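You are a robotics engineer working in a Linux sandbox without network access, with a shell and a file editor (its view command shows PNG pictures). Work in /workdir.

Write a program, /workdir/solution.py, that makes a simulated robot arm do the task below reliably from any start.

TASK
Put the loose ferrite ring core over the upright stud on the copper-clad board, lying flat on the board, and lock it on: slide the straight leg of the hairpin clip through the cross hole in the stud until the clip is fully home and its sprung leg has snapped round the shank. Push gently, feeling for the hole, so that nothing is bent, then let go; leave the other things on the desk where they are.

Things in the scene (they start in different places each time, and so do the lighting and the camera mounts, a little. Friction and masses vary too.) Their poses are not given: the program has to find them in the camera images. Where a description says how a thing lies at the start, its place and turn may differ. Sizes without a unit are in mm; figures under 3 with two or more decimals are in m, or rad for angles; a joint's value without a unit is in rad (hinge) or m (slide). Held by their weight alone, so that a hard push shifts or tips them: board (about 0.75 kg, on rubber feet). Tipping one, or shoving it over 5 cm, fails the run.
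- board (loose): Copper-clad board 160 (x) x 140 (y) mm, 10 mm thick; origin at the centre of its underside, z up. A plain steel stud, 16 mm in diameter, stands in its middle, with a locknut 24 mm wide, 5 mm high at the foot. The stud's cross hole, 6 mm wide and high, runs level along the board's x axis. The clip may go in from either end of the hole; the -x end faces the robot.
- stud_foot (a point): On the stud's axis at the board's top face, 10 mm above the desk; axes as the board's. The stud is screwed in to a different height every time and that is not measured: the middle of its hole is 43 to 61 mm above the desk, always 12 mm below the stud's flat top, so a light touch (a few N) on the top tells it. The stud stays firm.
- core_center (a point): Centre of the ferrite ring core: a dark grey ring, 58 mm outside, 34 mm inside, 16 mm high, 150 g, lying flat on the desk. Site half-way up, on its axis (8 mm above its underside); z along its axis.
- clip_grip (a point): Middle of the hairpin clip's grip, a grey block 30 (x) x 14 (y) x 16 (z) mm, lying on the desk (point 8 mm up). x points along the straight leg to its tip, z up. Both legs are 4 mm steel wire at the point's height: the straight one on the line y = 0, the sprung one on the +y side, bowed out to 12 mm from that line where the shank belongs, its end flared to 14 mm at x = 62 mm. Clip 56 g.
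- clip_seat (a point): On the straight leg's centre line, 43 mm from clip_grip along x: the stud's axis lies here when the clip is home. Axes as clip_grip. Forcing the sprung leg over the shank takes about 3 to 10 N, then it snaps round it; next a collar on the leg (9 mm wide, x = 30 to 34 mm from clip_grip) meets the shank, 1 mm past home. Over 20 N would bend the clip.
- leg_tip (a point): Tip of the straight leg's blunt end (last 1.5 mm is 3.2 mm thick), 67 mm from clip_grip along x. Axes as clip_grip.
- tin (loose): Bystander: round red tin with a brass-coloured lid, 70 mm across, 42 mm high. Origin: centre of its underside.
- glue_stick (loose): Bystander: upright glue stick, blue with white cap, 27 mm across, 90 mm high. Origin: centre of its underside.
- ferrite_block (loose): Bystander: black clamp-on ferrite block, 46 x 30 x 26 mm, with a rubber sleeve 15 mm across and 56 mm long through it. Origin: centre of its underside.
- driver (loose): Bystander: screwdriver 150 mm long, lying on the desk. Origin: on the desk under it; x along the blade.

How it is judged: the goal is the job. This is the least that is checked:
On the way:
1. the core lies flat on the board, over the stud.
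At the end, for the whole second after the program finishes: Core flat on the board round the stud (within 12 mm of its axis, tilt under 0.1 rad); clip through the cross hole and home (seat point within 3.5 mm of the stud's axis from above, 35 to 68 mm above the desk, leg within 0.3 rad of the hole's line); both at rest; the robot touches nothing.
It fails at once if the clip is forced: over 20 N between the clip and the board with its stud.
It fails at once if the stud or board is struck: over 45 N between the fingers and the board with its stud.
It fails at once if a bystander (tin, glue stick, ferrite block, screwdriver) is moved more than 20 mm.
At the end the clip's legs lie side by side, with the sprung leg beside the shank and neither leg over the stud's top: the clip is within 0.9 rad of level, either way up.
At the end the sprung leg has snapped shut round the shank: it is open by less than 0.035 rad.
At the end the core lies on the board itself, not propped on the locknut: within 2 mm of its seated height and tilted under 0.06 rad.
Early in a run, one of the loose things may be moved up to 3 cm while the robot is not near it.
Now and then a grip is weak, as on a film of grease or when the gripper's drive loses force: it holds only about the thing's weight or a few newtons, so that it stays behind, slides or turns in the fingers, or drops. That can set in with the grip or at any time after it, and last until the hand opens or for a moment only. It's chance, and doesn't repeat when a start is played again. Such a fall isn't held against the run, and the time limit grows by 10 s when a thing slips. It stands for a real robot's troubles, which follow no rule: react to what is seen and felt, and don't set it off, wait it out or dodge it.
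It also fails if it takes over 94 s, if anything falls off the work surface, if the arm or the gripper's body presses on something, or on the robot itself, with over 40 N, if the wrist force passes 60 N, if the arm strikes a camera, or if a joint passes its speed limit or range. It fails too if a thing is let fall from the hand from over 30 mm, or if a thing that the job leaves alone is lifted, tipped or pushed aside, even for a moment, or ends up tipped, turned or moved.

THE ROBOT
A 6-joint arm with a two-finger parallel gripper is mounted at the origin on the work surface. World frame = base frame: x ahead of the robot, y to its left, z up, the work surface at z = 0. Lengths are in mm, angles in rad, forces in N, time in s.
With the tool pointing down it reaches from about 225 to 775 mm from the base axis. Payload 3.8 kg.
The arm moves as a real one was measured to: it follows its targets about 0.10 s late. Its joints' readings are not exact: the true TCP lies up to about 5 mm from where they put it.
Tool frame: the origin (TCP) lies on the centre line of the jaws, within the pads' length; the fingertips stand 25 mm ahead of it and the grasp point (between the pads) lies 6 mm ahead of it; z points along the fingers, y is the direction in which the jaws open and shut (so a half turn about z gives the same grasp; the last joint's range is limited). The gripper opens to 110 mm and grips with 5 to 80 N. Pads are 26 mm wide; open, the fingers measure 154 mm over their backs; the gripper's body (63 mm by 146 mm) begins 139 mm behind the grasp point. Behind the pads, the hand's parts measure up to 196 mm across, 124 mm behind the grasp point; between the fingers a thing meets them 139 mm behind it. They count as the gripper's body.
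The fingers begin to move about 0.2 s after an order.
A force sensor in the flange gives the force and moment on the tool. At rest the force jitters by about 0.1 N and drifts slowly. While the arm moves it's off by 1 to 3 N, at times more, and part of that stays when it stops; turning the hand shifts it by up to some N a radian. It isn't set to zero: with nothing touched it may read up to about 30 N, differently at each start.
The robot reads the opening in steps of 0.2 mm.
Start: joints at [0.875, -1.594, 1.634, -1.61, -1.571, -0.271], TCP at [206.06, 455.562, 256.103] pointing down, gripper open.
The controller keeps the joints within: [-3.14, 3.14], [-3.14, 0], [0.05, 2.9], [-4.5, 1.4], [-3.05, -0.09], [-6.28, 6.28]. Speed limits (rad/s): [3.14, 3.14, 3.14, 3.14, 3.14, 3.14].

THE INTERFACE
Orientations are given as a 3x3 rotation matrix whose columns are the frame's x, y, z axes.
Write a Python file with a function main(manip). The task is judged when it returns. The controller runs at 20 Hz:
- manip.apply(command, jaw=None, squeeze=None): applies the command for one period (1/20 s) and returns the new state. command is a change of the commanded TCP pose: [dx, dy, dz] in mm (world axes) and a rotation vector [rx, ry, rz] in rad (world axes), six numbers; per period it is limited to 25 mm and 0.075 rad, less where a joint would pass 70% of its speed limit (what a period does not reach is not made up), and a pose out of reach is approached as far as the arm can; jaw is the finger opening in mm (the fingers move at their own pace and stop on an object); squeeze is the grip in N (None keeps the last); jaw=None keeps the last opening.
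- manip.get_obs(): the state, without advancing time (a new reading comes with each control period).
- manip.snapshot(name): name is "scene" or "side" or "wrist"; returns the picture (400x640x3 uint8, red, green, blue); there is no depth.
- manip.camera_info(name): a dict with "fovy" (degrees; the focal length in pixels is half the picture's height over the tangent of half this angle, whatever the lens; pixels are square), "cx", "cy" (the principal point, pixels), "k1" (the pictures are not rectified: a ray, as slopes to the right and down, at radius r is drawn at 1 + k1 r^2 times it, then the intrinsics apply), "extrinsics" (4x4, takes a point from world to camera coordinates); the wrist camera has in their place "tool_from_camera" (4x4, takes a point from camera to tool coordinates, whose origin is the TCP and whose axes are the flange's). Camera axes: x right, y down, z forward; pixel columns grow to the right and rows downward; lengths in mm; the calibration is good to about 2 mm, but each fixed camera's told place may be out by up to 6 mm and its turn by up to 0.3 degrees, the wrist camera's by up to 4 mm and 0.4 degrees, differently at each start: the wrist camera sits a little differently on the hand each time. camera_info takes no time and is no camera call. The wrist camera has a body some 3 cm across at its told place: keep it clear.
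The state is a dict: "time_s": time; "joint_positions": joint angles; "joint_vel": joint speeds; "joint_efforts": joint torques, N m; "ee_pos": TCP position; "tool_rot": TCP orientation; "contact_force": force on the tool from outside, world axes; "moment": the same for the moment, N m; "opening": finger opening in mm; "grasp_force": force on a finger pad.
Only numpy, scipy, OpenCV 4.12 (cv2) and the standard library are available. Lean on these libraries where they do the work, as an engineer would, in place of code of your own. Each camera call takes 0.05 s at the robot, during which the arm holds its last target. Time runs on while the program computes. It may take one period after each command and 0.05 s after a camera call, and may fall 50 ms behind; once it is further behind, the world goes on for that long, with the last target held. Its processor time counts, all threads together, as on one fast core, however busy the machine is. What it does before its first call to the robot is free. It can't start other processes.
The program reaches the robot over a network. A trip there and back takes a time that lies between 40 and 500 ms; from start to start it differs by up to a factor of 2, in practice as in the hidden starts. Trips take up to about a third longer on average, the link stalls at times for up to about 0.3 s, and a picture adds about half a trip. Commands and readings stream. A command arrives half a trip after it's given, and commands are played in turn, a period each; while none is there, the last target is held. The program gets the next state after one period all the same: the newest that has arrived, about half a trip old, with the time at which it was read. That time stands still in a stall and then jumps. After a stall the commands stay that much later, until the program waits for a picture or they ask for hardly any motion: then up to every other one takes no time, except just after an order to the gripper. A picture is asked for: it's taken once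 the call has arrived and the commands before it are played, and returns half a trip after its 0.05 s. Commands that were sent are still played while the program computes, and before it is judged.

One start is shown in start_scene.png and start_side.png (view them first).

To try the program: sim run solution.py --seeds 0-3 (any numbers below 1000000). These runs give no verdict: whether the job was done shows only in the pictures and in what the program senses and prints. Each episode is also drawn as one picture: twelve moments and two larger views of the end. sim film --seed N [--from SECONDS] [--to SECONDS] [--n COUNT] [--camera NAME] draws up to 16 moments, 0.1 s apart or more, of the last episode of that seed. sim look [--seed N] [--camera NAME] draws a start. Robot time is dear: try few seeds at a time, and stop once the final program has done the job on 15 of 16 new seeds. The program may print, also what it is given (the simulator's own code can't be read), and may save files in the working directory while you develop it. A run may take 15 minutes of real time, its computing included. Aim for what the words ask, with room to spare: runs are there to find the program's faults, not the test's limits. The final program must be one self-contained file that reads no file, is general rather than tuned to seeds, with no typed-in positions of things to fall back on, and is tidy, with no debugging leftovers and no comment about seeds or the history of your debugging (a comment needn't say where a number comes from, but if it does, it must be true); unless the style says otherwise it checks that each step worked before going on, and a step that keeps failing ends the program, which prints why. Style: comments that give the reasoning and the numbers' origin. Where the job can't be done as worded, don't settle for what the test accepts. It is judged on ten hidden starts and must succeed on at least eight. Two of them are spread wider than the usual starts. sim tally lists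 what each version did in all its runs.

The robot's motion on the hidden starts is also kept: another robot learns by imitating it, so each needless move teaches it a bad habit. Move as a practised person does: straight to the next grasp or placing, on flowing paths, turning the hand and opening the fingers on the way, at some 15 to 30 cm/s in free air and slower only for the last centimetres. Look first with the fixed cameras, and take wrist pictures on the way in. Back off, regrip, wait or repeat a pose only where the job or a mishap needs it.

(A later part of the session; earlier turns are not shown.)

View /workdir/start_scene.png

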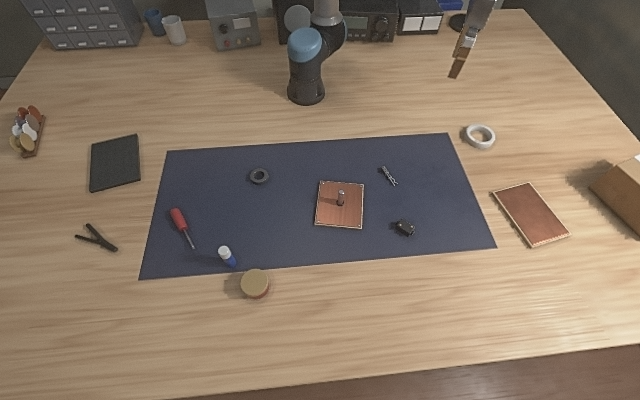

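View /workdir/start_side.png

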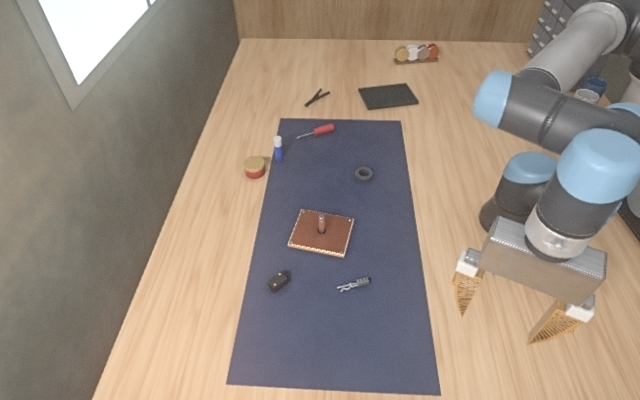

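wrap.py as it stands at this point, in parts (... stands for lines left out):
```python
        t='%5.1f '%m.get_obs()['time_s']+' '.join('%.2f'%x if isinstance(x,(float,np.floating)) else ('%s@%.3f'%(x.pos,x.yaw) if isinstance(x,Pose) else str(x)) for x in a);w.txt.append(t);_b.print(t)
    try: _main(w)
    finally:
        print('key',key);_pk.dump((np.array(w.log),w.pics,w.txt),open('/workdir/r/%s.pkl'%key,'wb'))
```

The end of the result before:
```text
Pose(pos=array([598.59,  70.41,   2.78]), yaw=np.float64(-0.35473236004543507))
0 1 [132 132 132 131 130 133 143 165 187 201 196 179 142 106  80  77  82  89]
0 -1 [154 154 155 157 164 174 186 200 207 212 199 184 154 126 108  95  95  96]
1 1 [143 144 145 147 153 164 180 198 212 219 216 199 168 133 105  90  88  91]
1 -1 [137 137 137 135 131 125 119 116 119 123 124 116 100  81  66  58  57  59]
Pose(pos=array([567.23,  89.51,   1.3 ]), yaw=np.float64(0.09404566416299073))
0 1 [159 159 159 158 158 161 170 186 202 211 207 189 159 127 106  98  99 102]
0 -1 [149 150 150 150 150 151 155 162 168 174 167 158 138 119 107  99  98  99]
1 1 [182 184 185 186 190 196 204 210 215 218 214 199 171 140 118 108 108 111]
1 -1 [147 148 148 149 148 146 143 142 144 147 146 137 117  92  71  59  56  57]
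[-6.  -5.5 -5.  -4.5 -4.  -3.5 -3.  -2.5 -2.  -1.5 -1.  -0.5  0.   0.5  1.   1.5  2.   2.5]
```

```bash
cd /workdir; cat > solution.py <<'E'
"""Put the ferrite core over the stud and lock it on with the hairpin clip.

The fixed cameras tell roughly where things are; a wrist picture on the way in
tells exactly. The cross hole leaves the leg only 1 mm a side, far less than the
arm's and the cameras' errors, so the leg is aimed by relative measurements in
which those errors cancel: sideways from one picture that shows both the leg and
the stud's top, in height from touching that top with the leg itself.

Every step is checked. After a mishap, what is badly held is put down, what is
lost is looked for, and the step starts again from the grasp.

Lengths are in mm, angles in rad, forces in N. Positions are in the world as the
joint readings tell it, in which the desk may lie a few mm off z = 0.
"""
from collections import deque, namedtuple

import cv2
import numpy as np
from numpy.linalg import norm
from scipy.ndimage import uniform_filter1d
from scipy.optimize import minimize
from scipy.spatial.transform import Rotation

cv2.setNumThreads(1)  # The processor time of all threads counts, so more gain nothing.

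# From the task's description.
PERIOD = 0.05
TIME_LIMIT = 94.0
FINGERTIP = 25.0          # Ahead of the TCP.
BOARD_HALF = np.array([80.0, 70.0])
BOARD_TOP = 10.0
STUD_RADIUS = 8.0
MEAN_STUD_TOP = 64.0      # The hole is at 43 to 61 mm, the top 12 mm above it.
HOLE_DEPTH = 12.0
CORE_WIDTH = 58.0
BLOCK_WIDTH = 14.0        # Of the clip's grip block, as is its height.
BLOCK_HEIGHT = 16.0
WIRE_RADIUS = 2.0
LEG_HEIGHT = 8.0          # Of the legs' centre lines when the clip lies flat.
SEAT = 43.0               # From the block's middle along the straight leg, as is TIP.
TIP = 67.0

# Motion.
SPEED = 290.0             # mm/s in free air.
ACCELERATION = 700.0      # mm/s^2: full speed in 0.4 s.
TURN_RATE = 1.3           # rad/s, under the controller's 1.5.
TRAVEL = 130.0            # TCP height at which what is carried clears the 90 mm glue stick.
STAND_BACK = 20.0         # Looking from this far short keeps a thing clear of the fingers.

# Grips. A rise is the TCP's height over the underside of what is taken.
CORE_JAW = 76.0           # 9 mm a side round the core.
CORE_SQUEEZE = 25.0       # Ample for 1.5 N of weight.
CORE_RISE = FINGERTIP + 4.5  # Allows for the arm's error: the desk's height is not known yet.
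CLIP_JAW = 30.0           # Narrow, because the clip may lie right beside the board.
CLIP_SQUEEZE = 60.0       # Firm: a touch at the tip has a 60 mm lever on the pads.
CLIP_RISE = FINGERTIP + 2.0  # Deep, because the pads are softest at their very tips.
LOOSE_SQUEEZE = 12.0      # Carries either thing, but lets the desk press it level.

# Feeling. Readings trail the orders by about 0.2 s, so the speed sets the overshoot.
FEEL_SPEED = 5.0          # mm/s: 1 mm of overshoot.
TIP_STIFFNESS = 2.7       # N/mm upward at the held leg's tip, from force traces.
PUSH_LIMIT = 13.0         # Above the 10 N the snap may take, under the 20 N that bend the clip.

TRIES = 6
UP = np.array([0.0, 0.0, 1.0])


class Mishap(Exception):
    """A step did not work; the message tells what was seen or felt."""


def turn(yaw):
    """Rotation about the vertical."""
    c, s = np.cos(yaw), np.sin(yaw)
    return np.array([[c, -s, 0.0], [s, c, 0.0], [0.0, 0.0, 1.0]])


def wrap(angle):
    return (angle + np.pi) % (2 * np.pi) - np.pi


def at_height(point, z):
    return np.array([point[0], point[1], z])


def spread(reach, step):
    """Evenly stepped values from about -reach to reach, with 0 among them."""
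    count = round(reach / step)
    return step * np.arange(-count, count + 1)


def lattice(*axes):
    return np.stack(np.meshgrid(*axes, indexing="ij"), -1)


class Pose(namedtuple("Pose", "pos yaw")):
    """A level frame: its origin and its turn about the vertical."""

    def world(self, local):
        return self.pos + np.asarray(local) @ turn(self.yaw).T

    def local(self, world):
        return (world - self.pos) @ turn(self.yaw)

    def covers(self, world, half_sizes):
        """Whether points lie over a rectangle centred on this frame."""
        return (np.abs(self.local(world)[..., :2]) <= half_sizes).all(-1)

    def at(self, z):
        return Pose(at_height(self.pos, z), self.yaw)


# ------------------------------------------------------------------------------ outlines
# An outline is an array [points, outward normals] of a thing's edges seen from above, with
# the origin on its underside. Edges, unlike colours, survive glare and tinted light.

def polyline(corners, z, step):
    """Edge points along the corners, with normals to the right of the way."""
    points, normals = [], []
    for a, b in zip(np.array(corners, float), np.array(corners[1:], float)):
        count = max(1, round(norm(b - a) / step))
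        dx, dy = (b - a) / norm(b - a)
        points += [[*(a + (i + 0.5) / count * (b - a)), z] for i in range(count)]
        normals += [[dy, -dx, 0.0]] * count
    return np.array([points, normals])


def rectangle(x, y, z, step):
    return polyline([(-x, -y), (x, -y), (x, y), (-x, y), (-x, -y)], z, step)


def circle(radius, z, count):
    angles = np.linspace(0, 2 * np.pi, count, endpoint=False)
    normals = np.c_[np.cos(angles), np.sin(angles), np.zeros(count)]
    return np.array([radius * normals + z * UP, normals])


def wire(centre_line, z):
    points, normals = polyline(centre_line, z, 1.5)
    return np.hstack([[points + side * WIRE_RADIUS * normals, side * normals] for side in (1, -1)])


def fingertips(opening):
    """Both fingertips' silhouettes in the tool frame, as fitted to wrist pictures."""
    t = np.linspace(0.08, 0.92, 14)[:, None]
    points, normals = [], []
    for side in (1, -1):
        front = np.array([-13.0, side * (opening / 2 - 0.3), FINGERTIP - 2])
        back = front + [26.0, 0.0, 0.0]
        points += [front + t * (back - front),
                   front + [0, side, 0] + 30 * t * [0, 0.43 * side, -1],
                   back + 30 * t * [0, 0.03 * side, -1]]
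        normals += [np.tile(normal, (len(t), 1)) for normal in
                    ([0, -side, 0], [-0.9, 0.4 * side, 0], [0.4, -0.9 * side, 0])]
    return np.array([np.vstack(points), np.vstack(normals)])


def clip_drawing():
    """The clip's brightness at 3 mm a cell, rows along its length: wires 1, block 0.5."""
    drawing = np.zeros((39, 108), np.float32)  # Drawn at 1 mm a pixel, the block round (28, 16).
    drawing[9:24, 13:44] = 0.5
    legs = [np.int32(np.rint(line) + (28, 16)) for line in (SPRUNG_LEG, [(15, 0), (65, 0)])]
    cv2.polylines(drawing, legs, False, 1.0, 3)
    coarse = cv2.resize(drawing.T, (13, 36), interpolation=cv2.INTER_AREA)
    return cv2.GaussianBlur(coarse, (0, 0), 0.6)


CORE = np.hstack([circle(CORE_WIDTH / 2, 16, 72), circle(17, 16, 48)])
STUD_TOP = circle(STUD_RADIUS, 0, 36)
BOARD = rectangle(*BOARD_HALF, BOARD_TOP, 3)
# Pictures show the copper ending 3 mm inside a pale rim. On the mat the rim's outer edge is
# the plainer one, on bare wood its inner edge.
BOARD_RIM = np.hstack([BOARD, rectangle(*(BOARD_HALF - 3), BOARD_TOP, 3)])

# The sprung leg's centre line was traced in a wrist picture. The straight leg's outline is
# broken at the collar; the edges across it, at the collar and the tip, fix it lengthways.
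WAIST = 52.0
SPRUNG_LEG = [(15, 5.6), (30.5, 6.8), (34.8, 5.2), (37.8, 8.6), (SEAT, 10.2), (48.2, 8.6),
              (WAIST, 5.0), (60.6, 12.3)]
LEGS = np.hstack(
    [wire(line, LEG_HEIGHT) for line in ([(16, 0), (29, 0)], [(35, 0), (66, 0)], SPRUNG_LEG)]
    + [polyline([(x, -y), (x, y)], LEG_HEIGHT, 1) for x, y in ((TIP, 1.6), (34, 4), (30, -4))])
CLIP = np.hstack([LEGS, rectangle(15, BLOCK_WIDTH / 2, BLOCK_HEIGHT, 1.5)])
CLIP_DRAWING = clip_drawing()

# The ways the clip can lie: its whole outline, and that of its legs if they are level.
Lie = namedtuple("Lie", "outline legs")
UPRIGHT = Lie(CLIP, LEGS)
UPSIDE_DOWN = Lie(CLIP * [1, -1, 1], LEGS * [1, -1, 1])
ON_SIDE = Lie(np.hstack([wire([(16, 0), (66, 0)], 12),
                         rectangle(15, BLOCK_HEIGHT / 2, BLOCK_WIDTH, 1.5)]), None)


# -------------------------------------------------------------------------------- vision

class Shot:
    """A picture, its camera's pose (4x4, camera to world), and 1 where the view is clear."""

    def __init__(self, image, info, pose, clear=None):
        self.image = cv2.GaussianBlur(image.astype(np.float32), (0, 0), 0.6)
        self.clear = np.ones(image.shape[:2], np.float32) if clear is None else clear
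        self.focal = image.shape[0] / 2 / np.tan(np.radians(info["fovy"]) / 2)
        self.centre = np.array([info["cx"], info["cy"]])
        self.k1 = info["k1"]
        self.rot, self.pos = pose[:3, :3], pose[:3, 3]

    def project(self, points):
        local = (points - self.pos) @ self.rot
        slope = local[..., :2] / local[..., 2:]
        # The cap lies outside the picture; without it the lens model folds far points back in.
        r2 = np.minimum(slope[..., :1] ** 2 + slope[..., 1:] ** 2, 3.0)
        return self.centre + self.focal * slope * (1 + self.k1 * r2)

    def sample(self, image, points, border):
        pixels = self.project(points).astype(np.float32).reshape(-1, points.shape[-2], 2)
        return cv2.remap(image, pixels, None, cv2.INTER_LINEAR, borderMode=border)

    def colours(self, points):
        return self.sample(self.image, points, cv2.BORDER_REPLICATE).reshape(points.shape)

    def steps(self, points, normals):
        """Colour just inside each edge point less that just outside, about a pixel each way."""
        return self.colours(points - 0.6 * normals) - self.colours(points + 0.6 * normals)


# Scores for how well an outline sits on a picture's edges. The root keeps a few strong
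# edges, such as a highlight, from outvoting the rest.

def any_edge(steps):
    return np.sqrt(norm(steps, axis=-1)).mean(-1)


def warm_edge(steps):
    """For the orange fingers and the copper board, which are redder than what lies round."""
    return np.sqrt(norm(steps, axis=-1) + np.maximum(steps[..., 0] - steps[..., 2], 0)).mean(-1)


def steel_edge(steps):
    """For bare steel, which has more blue in it than the copper and the core behind it."""
    return (np.sign(steps[..., 2]) * np.sqrt(np.abs(steps[..., 2]))).mean(-1)


def maximise(score, start, scales):
    """Local maximum of score; scales are the first steps, and it ends at 3% of them."""
    n = len(start)
    result = minimize(lambda u: -score(start + u * scales), np.zeros(n), method="Nelder-Mead",
                      options={"initial_simplex": np.vstack([np.zeros(n), np.eye(n)]),
                               "xatol": 0.03, "fatol": 0.02})
    return start + result.x * scales, -result.fun


class Plane:
    """A level grid on which pictures are redrawn to scale, as if seen from straight above."""

    def __init__(self, centre, reach, cell, yaw=0.0):
        x, y = (spread(r, cell) for r in np.broadcast_to(reach, 2))
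        self.cell = cell
        self.points = Pose(centre, yaw).world(lattice(x, y, [0.0])[:, :, 0])

    def streaks(self, shot):
        """By how much things under 30 mm wide outshine their ground in their dimmest colour."""
        disc = cv2.getStructuringElement(cv2.MORPH_ELLIPSE, (2 * round(15 / self.cell) + 1,) * 2)
        dimmest = shot.colours(self.points + LEG_HEIGHT * UP).min(-1)
        return cv2.morphologyEx(dimmest, cv2.MORPH_TOPHAT, disc)

    def edges(self, shot, height):
        """Edge directions as doubled angles, so that it is all one which side is brighter."""
        points = self.points + height * UP
        view = cv2.GaussianBlur(shot.colours(points), (0, 0), 0.5)
        gx = cv2.Sobel(view, cv2.CV_32F, 0, 1, scale=1 / 8)
        gy = cv2.Sobel(view, cv2.CV_32F, 1, 0, scale=1 / 8)
        xx, yy, xy = (product @ np.ones(3, np.float32) for product in (gx * gx, gy * gy, gx * gy))
        # Slopes under 6 grey levels a cell are mostly noise.
        weight = shot.sample(shot.clear, points, cv2.BORDER_CONSTANT) / (xx + yy + 6 ** 2)
        return (xx - yy) * weight, 2 * xy * weight

    def match(self, edges, outline, yaw):
        """For each cell, the outline's agreement with the edges there.

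        It is 1 at best. Things in plain view reach 0.6 to 0.9, clutter up to about 0.45.
        """
        points, normals = outline @ turn(yaw).T
        cells = np.rint(points[:, :2] / self.cell).astype(int)
        low = np.minimum(cells.min(0), 0)
        nx, ny = normals[:, :2].T
        total = 0
        for field, weights in zip(edges, (nx * nx - ny * ny, 2 * nx * ny)):
            kernel = np.zeros(np.maximum(cells.max(0), 0) - low + 1, np.float32)
            np.add.at(kernel, tuple((cells - low).T), weights / len(cells))
            total = total + cv2.filter2D(field, -1, kernel, anchor=(-low[::-1]).tolist(),
                                         borderType=cv2.BORDER_CONSTANT)
        return total

    def best(self, scores, yaws):
        """The pose and score of the highest of scores[yaw, cell]."""
        k, i, j = np.unravel_index(np.argmax(scores), np.shape(scores))
        return Pose(self.points[i, j].copy(), yaws[k]), scores[k][i, j]


def search(shot, outline, guess, reach, cell, turns=(0.0,)):
    """Best pose for an outline within reach (along x, y) of a guess, and its agreement."""
    plane = Plane(guess.pos, np.max(reach) + norm(outline[0, :, :2], axis=1).max(), cell)
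    edges = plane.edges(shot, outline[0, :, 2].mean())
    near = guess.covers(plane.points, reach)
    yaws = guess.yaw + np.asarray(turns)
    return plane.best([plane.match(edges, outline, yaw) * near for yaw in yaws], yaws)


def refine(shot, outline, pose, edge, scales):
    """Fit an outline to a fraction of a pixel. Scales are for x, y, z, yaw; 0 holds one fixed."""
    # A search may end on a shadow's edge, so first try a few steps each way.
    trials = pose.world(lattice(spread(4, 1), spread(4, 1), [0.0]).reshape(-1, 3) * scales[0])
    points, normals = outline @ turn(pose.yaw).T
    values = np.r_[trials[edge(shot.steps(trials[:, None] + points, normals)).argmax()], pose.yaw]
    free = np.nonzero(scales)[0]

    def score(trial):
        values[free] = trial
        turned = outline @ turn(values[3]).T
        return edge(shot.steps(turned[0] + values[:3], turned[1]))

    values[free], _ = maximise(score, values[free], np.array(scales)[free])
    return Pose(values[:3], values[3])


def find_stud_top(shot, guess, reach):
    """Centre of the stud's top, taken to be at the guess's height; reach is along x and y."""
    def score(shifts):
        centres = guess.pos + shifts @ turn(guess.yaw).T[:2]
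        return steel_edge(shot.steps(centres[..., None, :] + STUD_TOP[0], STUD_TOP[1]))

    trials = lattice(spread(reach[0], 0.8), spread(reach[1], 0.8)).reshape(-1, 2)
    shift, quality = maximise(score, trials[score(trials).argmax()], 0.4)
    if quality < 2:  # It scores from 4 to 10 in practice.
        raise Mishap("the stud's top is not to be seen")
    return Pose(guess.world([*shift, 0]), guess.yaw)


def intersect(rays):
    """The point nearest to rays, each given by two points."""
    across = [np.eye(3) - np.outer(b - a, b - a) / norm(b - a) ** 2 for a, b in rays]
    return np.linalg.solve(sum(across), sum(m @ a for m, (a, _) in zip(across, rays)))


def camera_error(shot, opening):
    """How far the wrist camera sits from its told place, from a shot in the tool frame."""
    points, normals = fingertips(opening)

    def score(errors):
        return warm_edge(shot.steps(points - errors[..., None, :], normals))

    # Up to 4 mm of shift, and 0.4 degrees of turn that look like 1.5 mm more.
    trials = lattice(spread(6, 1), spread(6, 0.75), spread(3, 3)).reshape(-1, 3)
    return maximise(score, trials[score(trials).argmax()], np.array([0.5, 0.5, 1.5]))[0]


# Recognisers for wrist shots: a thing's pose near a guess and what else there is to know
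# of it, or None. The first reach covers a 30 mm shift plus the fixed cameras' error; the
# second, which takes much longer, covers where a dropped thing may have bounced.

def recognise_core(shot, guess):
    for reach, cell in ((48, 1.5), (150, 2.0)):
        core, agreement = search(shot, CORE, guess, reach, cell)
        if agreement > 0.5:
            return refine(shot, CORE, core, any_edge, (0.5, 0.5, 0, 0)), None
    return None


def recognise_clip(shot, guess):
    for lies, reach, cell, turns, enough in (
            ((UPRIGHT, UPSIDE_DOWN), 48, 1.5, spread(0.3, 0.06), 0.6),
            ((UPRIGHT, UPSIDE_DOWN, ON_SIDE), 120, 2.0, spread(np.pi, 0.08), 0.47)):
        found = []
        for lie in lies:
            clip, agreement = search(shot, lie.outline, guess, reach, cell, turns)
            # The outline on its side is just a block and a rod. That fits a level clip too,
            # hence the handicap, and the screwdriver, hence the test that the block is grey.
            block = clip.world(lattice(spread(10, 5), spread(3, 3), [BLOCK_WIDTH]).reshape(-1, 3))
            red, green, _ = shot.colours(block).mean(0)
            if red < 1.25 * green:
                found.append((agreement - 0.15 * (lie is ON_SIDE), clip, lie))
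        agreement, clip, lie = max(found, key=lambda item: item[0], default=(0, None, None))
        if agreement > enough:
            return refine(shot, lie.outline, clip, any_edge, (0.5, 0.5, 0, 0.02)), lie
    return None


class Survey:
    """The desk within the arm's reach, as the two fixed cameras see it."""

    CENTRE, REACH = np.array([500.0, 0.0, 0.0]), (300, 510)

    def __init__(self, manip):
        self.shots = []
        for name in ("scene", "side"):
            info = manip.camera_info(name)
            self.shots.append(Shot(manip.snapshot(name), info, np.linalg.inv(info["extrinsics"])))

    @staticmethod
    def agree(plane, scene, side):
        """Mean of both cameras' scores, allowing for calibrations that differ by 8 mm or so."""
        size = 2 * round(8 / plane.cell) + 1
        return (scene + cv2.dilate(side, np.ones((size, size), np.uint8))) / 2

    def find(self, outline, cell, yaws):
        plane = Plane(self.CENTRE, self.REACH, cell)
        edges = [plane.edges(shot, outline[0, 0, 2]) for shot in self.shots]
        return plane.best([self.agree(plane, *(plane.match(e, outline, yaw) for e in edges))
                           for yaw in yaws], yaws)[0]

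    def core(self):
        return self.find(CORE, 2.5, [0.0])

    def board(self):
        return self.find(BOARD, 6.0, spread(1.5, 0.1))  # Its -x end faces the robot.

    def clips(self, board):
        """The three likeliest poses of the clip off the board, each up to a half turn.

        From here the wires are hardly a pixel wide, too thin for edges. The clip shows as
        a lone streak, brighter than its ground in all three colours. So does the
        screwdriver's blade, so the best streaks are then compared with a drawing.
        """
        plane = Plane(self.CENTRE, np.add(self.REACH, 30), 3.0)
        # The first 8 grey levels are noise; beyond some 30, brighter is no more telling.
        streaks = [np.tanh((plane.streaks(shot) - 8).clip(0) / 25) for shot in self.shots]
        yaws, scores = spread(1.6, 0.2), []
        for yaw in yaws:
            local = lattice(spread(54, plane.cell), spread(54, plane.cell)) @ turn(yaw)[:2, :2]
            x, y = np.abs(np.moveaxis(local, -1, 0))
            inside = (x < 40) & (y < 8)  # The clip is 82 mm long and 14 to 21 mm wide.
            around = (x < 54) & (y < 20) & ((x > 44) | (y > 12))
            kernel = np.float32(inside / inside.sum() - 1.5 * around / around.sum())
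            scores.append(self.agree(plane, *(cv2.filter2D(s, -1, kernel) for s in streaks)))
        scores = np.array(scores)
        scores[:, board.covers(plane.points, BOARD_HALF + 10)] = -1
        scores[:, np.abs(plane.points[..., 1]) > self.REACH[1] - 25] = -1

        def likeness(pose):
            patch = Plane(pose.pos, (63, 27), 3.0, pose.yaw)
            return np.mean([cv2.matchTemplate(patch.streaks(shot), CLIP_DRAWING,
                                              cv2.TM_CCOEFF_NORMED).max() for shot in self.shots])

        found = []
        for _ in range(5):
            middle, alone = plane.best(scores, yaws)
            scores[:, norm(plane.points - middle.pos, axis=-1) < 50] = -1
            middle = max((Pose(middle.pos, middle.yaw + t) for t in spread(0.2, 0.1)), key=likeness)
            block = middle.world([-26, -3, 0])
            found.append((alone + likeness(middle), Pose(block, middle.yaw)))
        return [pose for _, pose in sorted(found, key=lambda item: -item[0])[:3]]

    def clutter(self, centre, reach):
        """Points round a centre, and the edges both cameras see there: things on the desk."""
        plane = Plane(centre, reach, 2.5)
        return plane.points, np.minimum(*(cv2.blur(np.hypot(*plane.edges(shot, 10)), (5, 5))
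                                          for shot in self.shots))

    def free_yaw(self, centre, wanted):
        """The hand's yaw, near the wanted one, that leaves the fingers round the core most room."""
        points, clutter = self.clutter(centre, 100)

        def cost(yaw):
            hand = Pose(centre, yaw)
            fingers = hand.covers(points, (28, 90)) & ~hand.covers(points, (28, 42))
            return clutter[fingers].mean() + 0.06 * abs(yaw - wanted)

        return min(wanted + spread(1.5, 0.25), key=cost)


# -------------------------------------------------------------------------------- motion

def timed_path(points, radius, speed, end_speed):
    """One position a period along the points, the first included, their corners rounded off."""
    points = [p for i, p in enumerate(points) if i == 0 or norm(p - points[i - 1]) > 0.01]
    if len(points) == 1:
        return np.array(points * 2)
    t = np.linspace(0, 1, 40)[:, None]
    curve = [points[0]]
    for i in range(1, len(points) - 1):
        corner, ends = points[i], []
        for j in (i - 1, i + 1):
            share = 0.99 if j in (0, len(points) - 1) else 0.49  # Inner legs serve two corners.
            leg = points[j] - corner
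            ends.append(corner + leg * min(share, radius / norm(leg)))
        curve += list((1 - t) ** 2 * ends[0] + 2 * t * (1 - t) * corner + t ** 2 * ends[1])
    curve = np.array(curve + [points[-1]])
    along = np.r_[0, np.cumsum(norm(np.diff(curve, axis=0), axis=1))]

    def position(distances):
        return np.column_stack([np.interp(distances, along, axis) for axis in curve.T])

    # The fastest pace that keeps to the acceleration in setting off and stopping, and to
    # twice that in bends, which the arm's lag smooths further.
    s, ds = np.linspace(0, along[-1], 200, retstep=True)
    bend = np.r_[0, norm(np.diff(position(s), 2, axis=0), axis=1), 0] / ds ** 2
    v2 = np.minimum(speed ** 2, 2 * ACCELERATION / (uniform_filter1d(bend, 5) + 1e-9))
    v2[[0, -1]] = 0, end_speed ** 2
    gain = 2 * ACCELERATION * s
    v2 = np.minimum(np.minimum.accumulate(v2 - gain) + gain,
                    np.minimum.accumulate((v2 + gain)[::-1])[::-1] - gain)
    v = np.sqrt(v2.clip(0))
    times = np.r_[0, np.cumsum(2 * ds / (v[1:] + v[:-1]))]
    ticks = np.linspace(0, times[-1], int(np.ceil(times[-1] / PERIOD)) + 1)
    return position(np.interp(ticks, times, s))


class Arm:
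    """Keeps the commanded pose. The hand points down; its yaw is its camera side's bearing."""

    def __init__(self, manip):
        self.manip = manip
        self.state = manip.get_obs()
        self.pos, self.rot = self.state["ee_pos"].copy(), self.state["tool_rot"].copy()
        self.yaw = np.arctan2(-self.rot[1, 0], -self.rot[0, 0])
        self.lean = 0.0          # Roll about the level axis across the jaws, positive to the right.
        self.stride = np.zeros(3)
        self.jaw, self.squeeze = None, None
        self.held_width = None
        self.forces = deque([self.force] * 12, maxlen=12)
        self.camera = manip.camera_info("wrist")
        self.camera_error = None

    @property
    def pose(self):
        return Pose(self.pos, self.yaw)

    @property
    def force(self):
        return self.state["contact_force"]

    def step(self, pos, yaw):
        rot = Rotation.from_euler("ZX", [yaw, self.lean]).as_matrix() * [-1, 1, -1]
        self.stride = pos - self.pos
        command = np.r_[self.stride, Rotation.from_matrix(rot @ self.rot.T).as_rotvec()]
        self.state = self.manip.apply(command, jaw=self.jaw, squeeze=self.squeeze)
        self.pos, self.rot, self.yaw = pos, rot, yaw
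        self.forces.append(self.force)

    def hold(self, until, seconds):
        """Stay put until a condition holds or the time runs out."""
        for _ in range(round(seconds / PERIOD)):
            if until():
                return
            self.step(self.pos, self.yaw)

    def move(self, *points, yaw=None, lean=0.0, radius=50.0, speed=SPEED, end_speed=0.0, stop=None):
        """Go by way of the points in one sweep. False if the stop condition ended it early."""
        path = timed_path([self.pos, *points], radius, speed, end_speed)
        start = np.array([self.yaw, self.lean])
        swing = np.array([self.yaw if yaw is None else yaw, lean]) - start
        # The hand turns in the upper part of a path, where the fingers are clear of things,
        # and that part is slowed if need be. The turn eases in and out, peaking at 1.5
        # times its mean rate.
        high = np.nonzero(path[:, 2] > min(100, path[:, 2].max() - 25))[0]
        first, last = min(high[0], len(path) - 2), max(high[-1], 1)
        pace = np.ones(len(path) - 1)
        pace[first:last] = max(1.0, 1.5 * norm(swing) / (TURN_RATE * PERIOD * (last - first)))
        clock = np.r_[0, np.cumsum(np.maximum(pace, uniform_filter1d(pace, 3)))]
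        for now in np.linspace(0, clock[-1], int(np.ceil(clock[-1] - 1e-6)) + 1)[1:]:
            share = np.clip((now - clock[first]) / (clock[last] - clock[first]), 0, 1)
            heading, self.lean = start + swing * share ** 2 * (3 - 2 * share)
            self.step(np.array([np.interp(now, clock, axis) for axis in path.T]), heading)
            if stop and stop():
                return False
        return True

    def brake(self):
        """Run out from a move that was cut short, without going any lower."""
        stride = at_height(self.stride, max(self.stride[2], 0))
        for share in (0.75, 0.5, 0.25):
            self.step(self.pos + share * stride, self.yaw)

    def too_far_ahead(self, direction, speed):
        """Whether the link has stalled, so that orders sent now would be carried out unfelt."""
        return (self.pos - self.state["ee_pos"]) @ direction > 0.3 * speed + 1.5

    def creep(self, goal, speed, stop):
        """Go straight and slowly, feeling the way. False if the stop condition ended it early."""
        direction = (goal - self.pos) / max(norm(goal - self.pos), 1e-9)
        while (left := (goal - self.pos) @ direction) > 1e-6:
            stride = 0.0 if self.too_far_ahead(direction, speed) else min(left, speed * PERIOD)
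            self.step(self.pos + stride * direction, self.yaw)
            if stop() or self.state["time_s"] > TIME_LIMIT:
                return False
        return True

    def pressed(self, direction, force):
        """A stop condition: a push in this direction, of this force, from now on.

        The sensor's zero wanders by a newton or two as the arm moves, but slowly. So the
        force must also have risen by half that much in the last quarter of a second, unless
        it is beyond all doubt.
        """
        zero = self.force

        def condition():
            total, lately = (self.force - np.array([zero, self.forces[-6]])) @ direction
            return total > force and lately > force / 2 or total > force + 4

        return condition

    def grip(self, squeeze, width):
        """Close the fingers on a thing of known width.

        They are sent only 12 mm past it, so if the core drops out they still straddle the stud.
        """
        self.jaw, self.squeeze, self.held_width = width - 12, squeeze, width
        before, readings = self.state["opening"], deque(maxlen=3)

        def closed():
            readings.append((self.state["time_s"], self.state["opening"]))
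            seconds, travel = np.ptp(readings, axis=0)
            return readings[0][1] < before - 2 and travel < 0.5 and seconds > PERIOD

        self.hold(closed, 1.5)
        opening = self.state["opening"]
        if self.empty() or opening > width + 3:
            self.release(before)
            raise Mishap(f"the fingers closed to {opening:.0f} mm on a thing {width:.0f} mm wide")

    def empty(self):
        """Whether nothing is held. The soft pads give by 3 mm, at their very tips by up to 9."""
        return self.held_width is None or self.state["opening"] < self.held_width - 10

    def release(self, jaw):
        """Open the fingers, and wait only until they have parted."""
        self.jaw, self.held_width = jaw, None
        parted = min(jaw - 1, self.state["opening"] + 6)
        self.hold(lambda: self.state["opening"] > parted, 1.5)

    def look(self):
        """A wrist shot. The first also corrects the camera's place by the open fingertips."""
        # The last 1.5 mm of lag are gone by the time the request reaches the camera.
        self.hold(lambda: norm(self.state["ee_pos"] - self.pos) < 1.5, 0.6)
        image = self.manip.snapshot("wrist")
        self.state = self.manip.get_obs()
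        opening, mount = self.state["opening"], np.array(self.camera["tool_from_camera"])
        if self.camera_error is None:
            self.camera_error = camera_error(Shot(image, self.camera, mount), opening)
        mount[:3, 3] += self.camera_error
        # Below the fingertips the picture is mostly hand, save for the gap between them.
        corners = np.array([[-15.0, side * opening / 2, FINGERTIP] for side in (1, -1)])
        (left, top), (right, _) = Shot(image, self.camera, mount).project(corners).astype(int)
        clear = np.ones(image.shape[:2], np.float32)
        clear[top:, :left + 3] = clear[top:, right - 3:] = 0
        tool = np.eye(4)
        tool[:3, :3], tool[:3, 3] = self.state["tool_rot"], self.state["ee_pos"]
        return Shot(image, self.camera, tool @ mount, clear)


# ------------------------------------------------------------------------------- the job

class Job:
    """What is known of the scene, and the steps. A step that fails raises a Mishap."""

    def __init__(self, manip):
        self.manip = manip
        self.arm = Arm(manip)
        self.survey = Survey(manip)
        self.board = self.survey.board()  # Its z becomes the desk's height once measured.
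        self.stud = None                  # The stud's top, with the board's yaw.
        self.fitted = None                # The clip's pose and lie once it is home.

    def run(self):
        core, clips = self.survey.core(), self.survey.clips(self.board)
        core = Pose(core.pos, self.survey.free_yaw(core.pos, self.board.yaw))
        if (self.repeat("placing the core", self.place_core, [core], CORE_RISE, CORE_JAW,
                        lambda: [self.survey.core()])
                and self.repeat("fitting the clip", self.fit_clip, clips, CLIP_RISE, CLIP_JAW,
                                lambda: self.survey.clips(self.board))):
            self.report()

    def repeat(self, name, step, guesses, rise, jaw, surveyed):
        """Try a step until it works, giving it the places to look for its thing."""
        def look_round():
            # Straight below the hand, then what the fingers hid, then the whole desk.
            below = Pose(self.arm.state["ee_pos"], self.arm.yaw)
            yield below
            yield Pose(below.world([-80, 0, 0]), below.yaw)
            self.survey = Survey(self.manip)
            yield from surveyed()

        for attempt in range(TRIES):
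            if self.arm.state["time_s"] > TIME_LIMIT - 8:  # A try takes at least 8 s.
                break
            try:
                if attempt:
                    guesses = look_round() if self.arm.empty() else [self.lay_down(rise, jaw)]
                step(guesses)
                return True
            except Mishap as why:
                print(f"Mishap in {name}: {why}.")
        print(f"Stopping: {name} kept failing.")
        return False

    # ---- Shared by both things.

    def floor(self, point):
        return self.board.pos[2] + BOARD_TOP * self.board.covers(point, BOARD_HALF)

    def travel(self, goal, yaw):
        """Up, over and down in one sweep, watching that what is held stays in the hand."""
        arm = self.arm
        way = [at_height(point, TRAVEL) for point in (arm.pos, goal) if point[2] < TRAVEL - 1]
        stop = None if arm.held_width is None else arm.empty
        if not arm.move(*way, goal, yaw=wrap(yaw), stop=stop):
            arm.brake()
            raise Mishap("it slipped out of the fingers")

    def locate(self, guesses, recognise, jaw):
        """Look from above each guess in turn; returns what the recogniser made of the thing."""
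        arm = self.arm
        arm.jaw, arm.held_width = jaw, None
        for guess in guesses:
            for _ in range(3):
                guess = guess.at(self.floor(guess.pos))
                self.travel(guess.at(TRAVEL).world([-STAND_BACK, 0, 0]), guess.yaw)
                found = recognise(arm.look(), guess)
                if found is None:
                    break
                pose = found[0]
                if (guess.covers(pose.pos, 50) and abs(wrap(pose.yaw - guess.yaw)) < 0.7
                        and self.floor(pose.pos) == guess.pos[2]):
                    return found
                guess = pose  # Seen too far aslant, or at the wrong height, to grasp by.
        raise Mishap("it is not to be seen")

    def take(self, thing, rise, squeeze, width):
        """Grasp a thing; returns the TCP's true rise over it."""
        arm, goal = self.arm, thing.pos + rise * UP
        way, yaw = goal + 60 * UP, arm.yaw + wrap(thing.yaw - arm.yaw)
        if self.board.covers(goal, BOARD_HALF + arm.jaw / 2 + 2):
            # A finger may come down on the board's edge or the core, so feel the way.
            arm.move(way, goal + 17 * UP, yaw=yaw, radius=25, end_speed=15)
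            if not arm.creep(goal, 15, arm.pressed(UP, 5)):
                arm.move(at_height(goal, arm.state["ee_pos"][2] + 2))
        else:
            arm.move(way, goal, yaw=yaw, radius=35)
        arm.grip(squeeze, width)
        return arm.pos[2] - thing.pos[2]

    def spare_place(self):
        """The barest bit of desk between robot and board, and its bearing from the board's."""
        places = []
        for aside in (-0.4, 0.4, -0.7, 0.7):
            bearing = np.arctan2(self.board.pos[1], self.board.pos[0]) + aside
            place = Pose(turn(bearing) @ [340, 0, self.board.pos[2]], bearing)
            clutter = self.survey.clutter(place.world([25, 0, 0]), 70)[1].mean()
            places.append((clutter + 0.02 * abs(aside), place, aside))
        return min(places, key=lambda item: item[0])[1:]

    def lay_down(self, rise, jaw):
        """Put down what is badly held. Drawing back lets the desk swing a hanging end level."""
        arm, (place, _) = self.arm, self.spare_place()
        self.travel(place.world([45, 0, 105]), place.yaw)
        arm.squeeze = LOOSE_SQUEEZE
        arm.move(place.world([0, 0, rise + 2]), speed=120)
        arm.release(jaw)
        return place

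    def find_board(self, shot, measure_desk=False):
        """Allows for the board having been shifted 30 mm. Its size tells the desk's height."""
        board, agreement = search(shot, BOARD, self.board, 48, 3.0, spread(0.25, 0.05))
        if agreement < 0.3:  # The fingers hide up to a third of its outline.
            raise Mishap("the board is not where it was")
        self.board = refine(shot, BOARD_RIM, board, warm_edge, (1, 1, 2 * measure_desk, 0.01))

    def find_stud(self, shot):
        self.find_board(shot)
        self.stud = find_stud_top(shot, self.board.at(self.stud.pos[2]), (3, 3))

    # ---- The core.

    def place_core(self, guesses):
        arm = self.arm
        core, _ = self.locate(guesses, recognise_core, CORE_JAW)
        yaw = self.survey.free_yaw(core.pos, arm.yaw)
        self.take(Pose(core.pos, yaw), CORE_RISE, CORE_SQUEEZE, CORE_WIDTH)
        # Setting down on the board is the pick-up again, 10 mm higher if it was off the desk.
        over_desk = arm.pos[2] - (self.floor(core.pos) - self.board.pos[2])

        # From 50 mm short of the stud, one shot shows the board, the stud and the held core.
        self.travel(self.board.at(TRAVEL).world([-50, 0, 0]), self.board.yaw)
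        above = arm.look()
        self.find_board(above, measure_desk=True)
        held = Pose(arm.pos - (over_desk - self.board.pos[2]) * UP, 0.0)
        held, agreement = search(above, CORE, held, 14, 1.0)
        if agreement < 0.25:  # The fingers hide much of its near half.
            raise Mishap("the core has turned in the fingers")
        held = refine(above, CORE, held, any_edge, (0.5, 0.5, 0, 0))
        seat = at_height(self.board.pos + arm.pos - held.pos, over_desk + BOARD_TOP)

        # The last 12 mm are felt: the core may have slid down in the fingers, or have
        # dropped ahead of them. Either way the shot afterwards tells how it lies.
        landed = arm.pressed(UP, 4)
        if (arm.move(at_height(seat, TRAVEL - 8), seat + 12 * UP, radius=25, speed=200,
                     end_speed=20)
                and arm.creep(seat + 2 * UP, 20, lambda: landed() or arm.empty())):
            arm.creep(seat - 4 * UP, 1.5 * FEEL_SPEED, lambda: landed() or arm.empty())
        arm.release(CORE_JAW)
        beside = arm.look()
        if not self.core_seated(beside):
            raise Mishap("the core is not seated round the stud")

        # The two lines of sight to the stud's top cross at its height, to about 2 mm.
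        guess = self.board.at(self.board.pos[2] + MEAN_STUD_TOP)
        rays = [(shot.pos, find_stud_top(shot, guess, (8, 5)).pos) for shot in (above, beside)]
        self.stud = self.board.at(intersect(rays)[2])

    def core_seated(self, shot):
        """A 34 mm bore less than 5 mm off the 24 mm locknut's axis cannot rest on it."""
        self.find_board(shot)
        core, agreement = search(shot, CORE, Pose(self.board.pos + BOARD_TOP * UP, 0.0), 12, 1.0)
        core = refine(shot, CORE, core, any_edge, (0.5, 0.5, 0, 0))
        return agreement > 0.3 and norm((core.pos - self.board.pos)[:2]) < 5

    # ---- The clip.

    def fit_clip(self, guesses):
        arm = self.arm
        clip, lie = self.locate(guesses, recognise_clip, CLIP_JAW)
        if lie is ON_SIDE:
            clip, lie = self.locate([self.roll_over(clip)], recognise_clip, CLIP_JAW)
        if lie is ON_SIDE:
            raise Mishap("the clip still lies on its side")
        rise = self.take(clip, CLIP_RISE, CLIP_SQUEEZE, BLOCK_WIDTH)
        tip_at, yaw, offset = self.aim(lie, rise)
        zero = self.enter_hole(tip_at, yaw, self.touch_top(tip_at, yaw))
        self.fitted = self.drive_home(lie, offset, zero), lie
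        arm.release(CLIP_JAW)
        arm.move(arm.pos + 50 * UP)

    def roll_over(self, clip):
        """Lay a clip that fell on its side level again; returns about where.

        It is held by its upper half and set down with the hand leaning past the block's
        tipping point, atan(16 / 14) = 0.85 rad. At 1.05 rad the gripper's body still clears
        the desk, and the block's low edge meets it about 23 mm under the TCP.
        """
        arm, (place, aside) = self.arm, self.spare_place()
        self.take(clip, FINGERTIP + 5, CORE_SQUEEZE, BLOCK_HEIGHT)
        side = np.sign(aside)
        lean = -1.05 * side  # Away from the board.
        self.travel(place.world([0, 0, TRAVEL]), place.yaw)
        arm.move(place.world([0, 0, 60]), lean=lean, speed=150, end_speed=10)
        landed = arm.pressed(UP, 4)
        arm.move(place.world([0, 0, 30]), lean=lean, speed=100, end_speed=10)
        arm.creep(place.world([0, 0, 19]), 10, landed)
        arm.move(at_height(arm.pos, arm.state["ee_pos"][2] + 1.5), lean=lean)
        arm.release(BLOCK_HEIGHT + 4)
        arm.move(arm.pose.world([0, 30 * side, 3]), arm.pose.world([0, 30 * side, 40]),
                 lean=lean, radius=10, speed=100)
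        return Pose(place.world([0, -20 * side, 0]), place.yaw)

    def aim(self, lie, rise):
        """Bring the leg to just short of the stud's top and see both in one shot.

        Returns a function that gives the TCP's place for the leg's tip at x, y, z from the
        middle of that top, the hand's yaw to go with it, and how far the TCP is ahead of
        the block's middle.
        """
        arm = self.arm
        for _ in range(2):  # A second look only if the board was moved meanwhile.
            planned = self.stud
            goal = planned.world([-15 - TIP, 0, 10 + rise - LEG_HEIGHT])
            if norm(goal - arm.pos) > 50:
                self.travel(goal, planned.yaw)
            else:
                arm.move(goal, yaw=planned.yaw)
            shot = arm.look()
            self.find_board(shot)
            self.stud = self.board.at(planned.pos[2])
            if norm(self.stud.pos - planned.pos) < 5:
                break
        stud = self.stud = find_stud_top(shot, self.stud, (3, 3))
        held, agreement = search(shot, lie.legs, Pose(arm.pos - rise * UP, arm.yaw), (10, 3), 0.9)
        held = refine(shot, lie.legs, held, any_edge, (0.4, 0.4, 0, 0.01))
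        tcp = held.local(arm.pos)
        # More than 5 mm forward, the pads would pinch the sprung leg.
        if agreement < 0.4 or abs(tcp[0]) > 5:
            raise Mishap("the clip has slid or turned in the fingers")
        return (lambda x, y, z: stud.world(tcp + [x - TIP, y, z - LEG_HEIGHT]),
                stud.yaw + arm.yaw - held.yaw, tcp[0])

    def touch_top(self, tip_at, yaw):
        """Lower the leg on to the stud; returns the z, as tip_at takes it, at which they met.

        With the tip 2 mm short of the axis, the sprung leg's end passes beside the stud.
        """
        arm = self.arm
        touched, snagged = arm.pressed(UP, 2.5), arm.pressed(-turn(yaw)[:, 0], 3)
        if not arm.move(tip_at(-2, 0, 9), tip_at(-2, 0, 6), yaw=yaw, radius=4, speed=45,
                        end_speed=2 * FEEL_SPEED, stop=snagged):
            arm.move(tip_at(-15, 0, 10))
            raise Mishap("the clip droops and met the stud's side")
        if (arm.creep(tip_at(-2, 0, 4), 2 * FEEL_SPEED, touched)
                and arm.creep(tip_at(-2, 0, -5), FEEL_SPEED, touched)):
            raise Mishap("the leg gave way on the stud's top")
        force = arm.force[2] - np.median([f[2] for f in arm.forces][:5])
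        height = arm.state["ee_pos"][2] + force / TIP_STIFFNESS - tip_at(0, 0, 0)[2]
        # 4.5 mm at the tip is a tilt of 0.07 rad; the hole takes 2 in 16, which is 0.125.
        if abs(height - WIRE_RADIUS) > 4.5:
            raise Mishap("the clip is tilted in the fingers")
        return height

    def enter_hole(self, tip_at, yaw, touch):
        """Go down the stud's side and feel for the hole; returns the force sensor's zero.

        It ends with the tip 3 mm past the axis, just before the sprung leg meets the shank.
        """
        arm, hole = self.arm, touch - WIRE_RADIUS - HOLE_DEPTH
        way = [tip_at(-3, 0, touch + 1.5), tip_at(-12, 0, touch + 1.5)]

        def blocked():  # The board slides at about 4 N, so half of that must do.
            return (zero - arm.force) @ turn(yaw)[:, 0] > 2.2 or arm.empty()

        # The leg passes from 1 mm off, so steps of 1.6 mm leave no gaps.
        for y, z in ((0, 0), (0, -1.6), (0, 1.6), (1.6, 0), (-1.6, 0), (0, -3.2), (0, 3.2)):
            arm.move(*way, tip_at(-12, y, hole + z), tip_at(-10, y, hole + z), radius=3, speed=55,
                     end_speed=8)
            zero = np.median(arm.forces, axis=0)
            if (arm.creep(tip_at(-5, y, hole + z), 8, blocked)
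                    and arm.creep(tip_at(3, y, hole + z), 16, blocked)):
                return zero
            way = [tip_at(-12, y, hole + z)]
            if arm.empty():
                break
        arm.move(tip_at(-20, y, hole + z), speed=55)
        raise Mishap("the leg did not find the hole")

    def push(self, distance, zero, slope, wiggle):
        """Slide the clip on, working it up and down a little for as long as it is stiff.

        The snap can take more than the 4 N at which the board slides, much of it friction.
        A wiggle within the hole's play turns that friction upright, where the desk takes it.
        """
        arm = self.arm
        start, ahead = arm.pos, turn(arm.yaw)[:, 0]
        done, goal, phase = 0.0, distance, 0
        while ((done < goal or phase) and norm(zero - arm.force) < PUSH_LIMIT
               and not arm.empty() and arm.state["time_s"] < TIME_LIMIT):
            resistance = (zero - arm.force) @ ahead
            reached = (arm.state["ee_pos"] - start) @ ahead
            if resistance > 2 and reached < goal - 4:
                # The waist has yet to pass the axis, however far the board has given way.
                goal = np.clip(reached + WAIST - SEAT + 1, goal, distance + 10)
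            if phase or resistance > 2.5 and done < goal - 3:
                phase = (phase + 1) % 8  # 2.5 Hz, at which the arm follows 3/4 of the swing.
            speed = 4.0 if phase else 10.0
            if not arm.too_far_ahead(ahead, speed):
                done = min(goal, done + speed * PERIOD)
            lift = slope * done + wiggle * np.sin(np.pi * phase / 4)
            arm.step(start + done * ahead + lift * UP, arm.yaw)

    def drive_home(self, lie, offset, zero):
        """Push until a shot shows the seat on the stud's axis; returns the clip's pose."""
        arm, origin = self.arm, self.stud.pos
        short, slope = TIP - SEAT - 3, 0.0
        for attempt in range(4):
            # The collar stops it 1 mm past home; any short, the waist holds the leg open.
            self.push(short + 0.3, zero, slope, 1.0 + 0.3 * attempt)
            shot = arm.look()
            self.find_stud(shot)
            hand = arm.pose.at(self.stud.pos[2] - HOLE_DEPTH - LEG_HEIGHT)
            seen, agreement = search(shot, lie.legs, Pose(hand.world([-13, 0, 0]), hand.yaw),
                                     (17, 3), 0.9)
            # With the stud in the way this fit is rougher than the last: it only tells a slip.
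            slid = agreement > 0.3 and abs(seen.local(arm.pos)[0] - offset) > 2.5
            if slid:
                offset = seen.local(arm.pos)[0]
            clip = Pose(hand.world([-offset, 0, 0]), hand.yaw)
            short = clip.local(self.stud.pos)[0] - SEAT
            if short < 1.2 and (agreement > 0.3 or not arm.empty()):
                return clip
            # Give up if the leg is hardly in, or before the board has been shoved too far.
            if short > TIP - SEAT - 2 or agreement < 0.3 or norm(self.stud.pos - origin) > 25:
                break
            if slid or arm.empty():
                # Take a new grip. Let go, the clip sags by up to 0.125 rad, its block by 7 mm.
                arm.release(CLIP_JAW)
                arm.move(arm.pose.world([-offset, 0, 0 if slope else -4]), speed=60)
                arm.grip(CLIP_SQUEEZE, BLOCK_WIDTH)
                offset, slope = 0.0, 0.07
        arm.move(arm.pose.world([-max(10, 42 - short), 0, 0]), speed=30)
        raise Mishap("the clip would not go home")

    def report(self):
        """Look at the finished work from above."""
        clip, lie = self.fitted
        shot = self.arm.look()
        try:
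            self.find_stud(shot)
        except Mishap as why:
            print(f"The clip was pushed home, but the last look failed: {why}.")
            return
        clip, agreement = search(shot, lie.outline, clip, (8, 3), 0.9, spread(0.09, 0.03))
        if agreement > 0.3 and abs(clip.local(self.stud.pos)[0] - SEAT) < 3:
            print("Done: the core is seated and the clip is home.")
        else:
            print("The clip was pushed home, but does not look so now that it is let go.")


def main(manip):
    Job(manip).run()
E
cat > wrap.py <<'E'

# ---- development wrapper
import pickle as _pk, os as _os, builtins as _b, sys as _sys
np.set_printoptions(precision=2,suppress=True,linewidth=200)
class _M:
    def __init__(s,m): s.m=m;s.log=[];s.pics=[];s.p=m.get_obs()['ee_pos'].copy();s.o=m.get_obs();s.txt=[];s.calls=[];s.F={}
    def get_obs(s): return s.m.get_obs()
    def camera_info(s,n): return s.m.camera_info(n)
    def apply(s,c,jaw=None,squeeze=None):
        c,jaw,squeeze=_fault(s,c,jaw,squeeze)
        o=s.o=s.m.apply(c,jaw=jaw,squeeze=squeeze);s.p=s.p+c[:3]
        s.log.append(np.r_[o['time_s'],s.p,o['ee_pos'],o['contact_force'],o['opening'],o['grasp_force'],np.arctan2(-o['tool_rot'][1,0],-o['tool_rot'][0,0]),o['moment']]);return o
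    def snapshot(s,n):
        im=s.m.snapshot(n);s.pics.append((n,im,s.m.camera_info(n),s.m.get_obs()));return im
def _fault(s,c,j,q): return c,j,q
def _stack():
    f=_sys._getframe();r=[]
    while f: r.append(f.f_code.co_name);f=f.f_back
    return r
def _fmt(x):
    if isinstance(x,(float,np.floating)): return '%.2f'%x
    if isinstance(x,Pose): return '%s@%.3f'%(x.pos,x.yaw)
    return str(x)
_WATCH={'recognise_core':['agreement'],'recognise_clip':['agreement','reach'],'find_stud_top':['quality','shift'],'find_board':['agreement'],'core_seated':['agreement'],
 'aim':['tcp','agreement'],'touch_top':['height','force'],'enter_hole':['y','z'],'push':['distance','goal'],'drive_home':['attempt','short','offset','agreement'],'report':['agreement'],'place_core':['agreement'],'camera_error':[],'take':[],'roll_over':[],'lay_down':[]}
_main=main
def main(m):
    global print
    w=_M(m);key='%d'%abs(m.camera_info('scene')['extrinsics'][0,3]*100);w.key=int(key);line=[]
    def print(*a):
        if line: t=' | '.join(line);w.txt.append(t);_b.print('      '+t);line.clear()
        t='%5.1f '%m.get_obs()['time_s']+' '.join(map(_fmt,a));w.txt.append(t);_b.print(t)
    def local(f,ev,r):
        if ev=='return':
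            n=f.f_code.co_name;L=f.f_locals;a=[_fmt(L[k]) for k in _WATCH[n] if k in L];S=L.get('self')
            if n in('recognise_core','recognise_clip') and r: a+=[_fmt(r[0])]+([['up','down','side'][[r[1] is x for x in(UPRIGHT,UPSIDE_DOWN,ON_SIDE)].index(True)]] if r[1] else [])
            if n=='camera_error':a.append(_fmt(r))
            if n=='take':a.append('open %.1f'%S.arm.state['opening'])
            if n=='core_seated' and 'core' in L:a.append(_fmt(S.board.local(L['core'].pos)[:2]))
            if n=='place_core' and S.stud:a+=[_fmt(S.board),'top %.1f'%(S.stud.pos[2]-S.board.pos[2]),'land %.1f'%(S.arm.pos[2]-L['seat'][2])]
            if n=='drive_home':a.append('board '+_fmt(S.stud.local(L['origin'])[:2]))
            if n=='report' and 'agreement' in L:a.append(_fmt(L['clip'].local(S.stud.pos)[:2]))
            if n in('take','place_core','aim','drive_home','report'):print(n,*a)
            else:line.append(n.replace('find_','').replace('recognise_','')+' '+' '.join(a))
        return local
    def wrapf(fn):
        def g(*a,**k):
            def tr(f,ev,r):
                if f.f_code is fn.__code__: f.f_trace_lines=False;return local
            old=_sys.gettrace();cell={}
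            def once(f,ev,r):
                _sys.settrace(lambda *x:None);f.f_trace_lines=False;return local
            _sys.settrace(once);return fn(*a,**k)
        return g
    for n in _WATCH:
        if n in globals(): globals()[n]=wrapf(globals()[n])
        else: setattr(Job,n,wrapf(getattr(Job,n)))
    try: _main(w)
    finally:
        _sys.settrace(None);print('key',key);_pk.dump((np.array(w.log),w.pics,w.txt),open('/workdir/r/%s.pkl'%key,'wb'))
E
./go.sh 5-8
```

```text
seed 5: ran (25.24 s, 0.7 s of it while the program computed)
  peaks (forces smoothed over 0.04 s; joint_speed as a share of its limit): {'wrist_N': 11.33, 'joint_speed': 0.26}
  printed:
          camera_error [ 3.13  0.06 -2.17] | core 0.91 [ 440.09 -100.55    0.  ]@-0.200
      5.1 take open 55.4
          board 0.75 | board 0.46 | core_seated 0.71 [-2.61  2.12] | stud_top 7.93 [-0.16  1.14] | stud_top 8.52 [ 2.32 -0.79]
      9.6 place_core 0.45 [677.78  17.5    2.13]@-0.177 top 57.1 land -0.2
          clip 0.72 48 [416.95 371.24   2.13]@0.062 up
     13.6 take open 11.4
          board 0.66 | stud_top 9.56 [-0.49  0.14]
     16.2 aim [ 0.75 -0.17 27.  ] 0.74
          touch_top 1.42 2.57 | enter_hole 0 0 | push 21.30 23.06 | board 0.47 | stud_top 5.91 [0.13 1.93]
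     22.6 drive_home 0 0.97 0.75 0.57 board [-3.04  2.06]
          board 0.58 | stud_top 4.50 [ 0.18 -0.68]
     23.9 Done: the core is seated and the clip is home.
     23.9 report 0.50 [43.53 -5.04]
     23.9 key 9323
seed 6: ran (24.18 s, 0.64 s of it while the program computed)
  peaks (forces smoothed over 0.04 s; joint_speed as a share of its limit): {'wrist_N': 15.14, 'joint_speed': 0.3}
  printed:
          camera_error [-0.21  0.24  0.94] | core 0.89 [456.4  410.24   0.  ]@-0.100
      4.0 take open 55.4
          board 0.71 | board 0.56 | core_seated 0.60 [0.39 1.97] | stud_top 6.50 [-1.6  2. ] | stud_top 8.20 [-4.84  0.78]
      9.1 place_core 0.60 [565.89  52.99   3.51]@-0.090 top 72.6 land -1.4
          clip 0.72 48 [ 603.   -187.86    3.51]@-0.682 up
     12.5 take open 11.4
          board 0.96 | stud_top 9.28 [-0.63 -0.5 ]
     14.7 aim [ 0.1  -1.93 27.  ] 0.60
          touch_top 2.19 3.27 | enter_hole 0 0 | push 21.30 23.44 | board 0.60 | stud_top 6.90 [-0.67 -0.58]
     21.4 drive_home 0 -0.43 0.10 0.45 board [-2.02  1.72]
          board 0.72 | stud_top 7.01 [-0.83 -0.81]
     22.8 Done: the core is seated and the clip is home.
     22.8 report 0.45 [42.73 -1.51]
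     22.8 key 12539
seed 7: ran (24.42 s, 0.69 s of it while the program computed)
  peaks (forces smoothed over 0.04 s; joint_speed as a share of its limit): {'wrist_N': 16.46, 'joint_speed': 0.26}
  printed:
          camera_error [-0.51 -1.79 -0.97] | core 0.94 [396.92 278.22   0.  ]@-0.300
      4.3 take open 55.4
          board 0.71 | board 0.54 | core_seated 0.59 [0.69 2.17] | stud_top 7.18 [-0.28  1.44] | stud_top 8.15 [ 0.96 -0.36]
      8.8 place_core 0.53 [572.56 102.85   3.2 ]@-0.223 top 60.1 land -1.0
          clip 0.71 48 [ 644.54 -192.98    3.2 ]@-0.004 up
     12.7 take open 11.4
          board 0.86 | stud_top 9.04 [-0.28 -0.07]
     15.4 aim [ 0.79 -0.66 27.  ] 0.72
          touch_top 1.99 2.80 | enter_hole 0 0 | push 21.30 22.92 | board 0.58 | stud_top 6.53 [-0.25 -0.18]
     21.6 drive_home 0 0.38 0.79 0.51 board [-2.3   1.95]
          board 0.68 | stud_top 4.83 [-0.26 -0.48]
     23.1 Done: the core is seated and the clip is home.
     23.1 report 0.44 [43.06 -1.81]
     23.1 key 10391
seed 8: ran (24.51 s, 0.74 s of it while the program computed)
  peaks (forces smoothed over 0.04 s; joint_speed as a share of its limit): {'wrist_N': 15.86, 'joint_speed': 0.27}
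  printed:
          camera_error [-0.68 -1.99  0.48] | core 0.92 [ 489.58 -114.78    0.  ]@0.300
      5.3 take open 54.8
          board 0.69 | board 0.56 | core_seated 0.57 [0.98 0.5 ] | stud_top 7.12 [-0.76  1.81] | stud_top 4.31 [-3.48  1.  ]
      9.6 place_core 0.56 [548.46 111.12   0.78]@0.275 top 71.8 land -1.0
          clip 0.69 48 [359.95 405.92   0.78]@0.049 up
     13.2 take open 11.4
          board 0.90 | stud_top 10.07 [-0.61  0.5 ]
     15.6 aim [ 0.34 -0.62 27.  ] 0.70
          touch_top 1.57 2.32 | enter_hole 0 0 | push 21.30 21.56 | board 0.59 | stud_top 6.07 [-0.14  0.14]
     21.8 drive_home 0 0.96 0.34 0.54 board [-1.53  1.54]
          board 0.70 | stud_top 5.33 [-0.36  0.11]
     23.2 Done: the core is seated and the clip is home.
     23.2 report 0.43 [43.68 -4.25]
     23.2 key 7321
seed 5 drawn, picture: /workdir/pics/film_38_5.png
seed 6 drawn, picture: /workdir/pics/film_38_6.png
seed 7 drawn, picture: /workdir/pics/film_38_7.png
seed 8 drawn, picture: /workdir/pics/film_38_8.png
4 run
```

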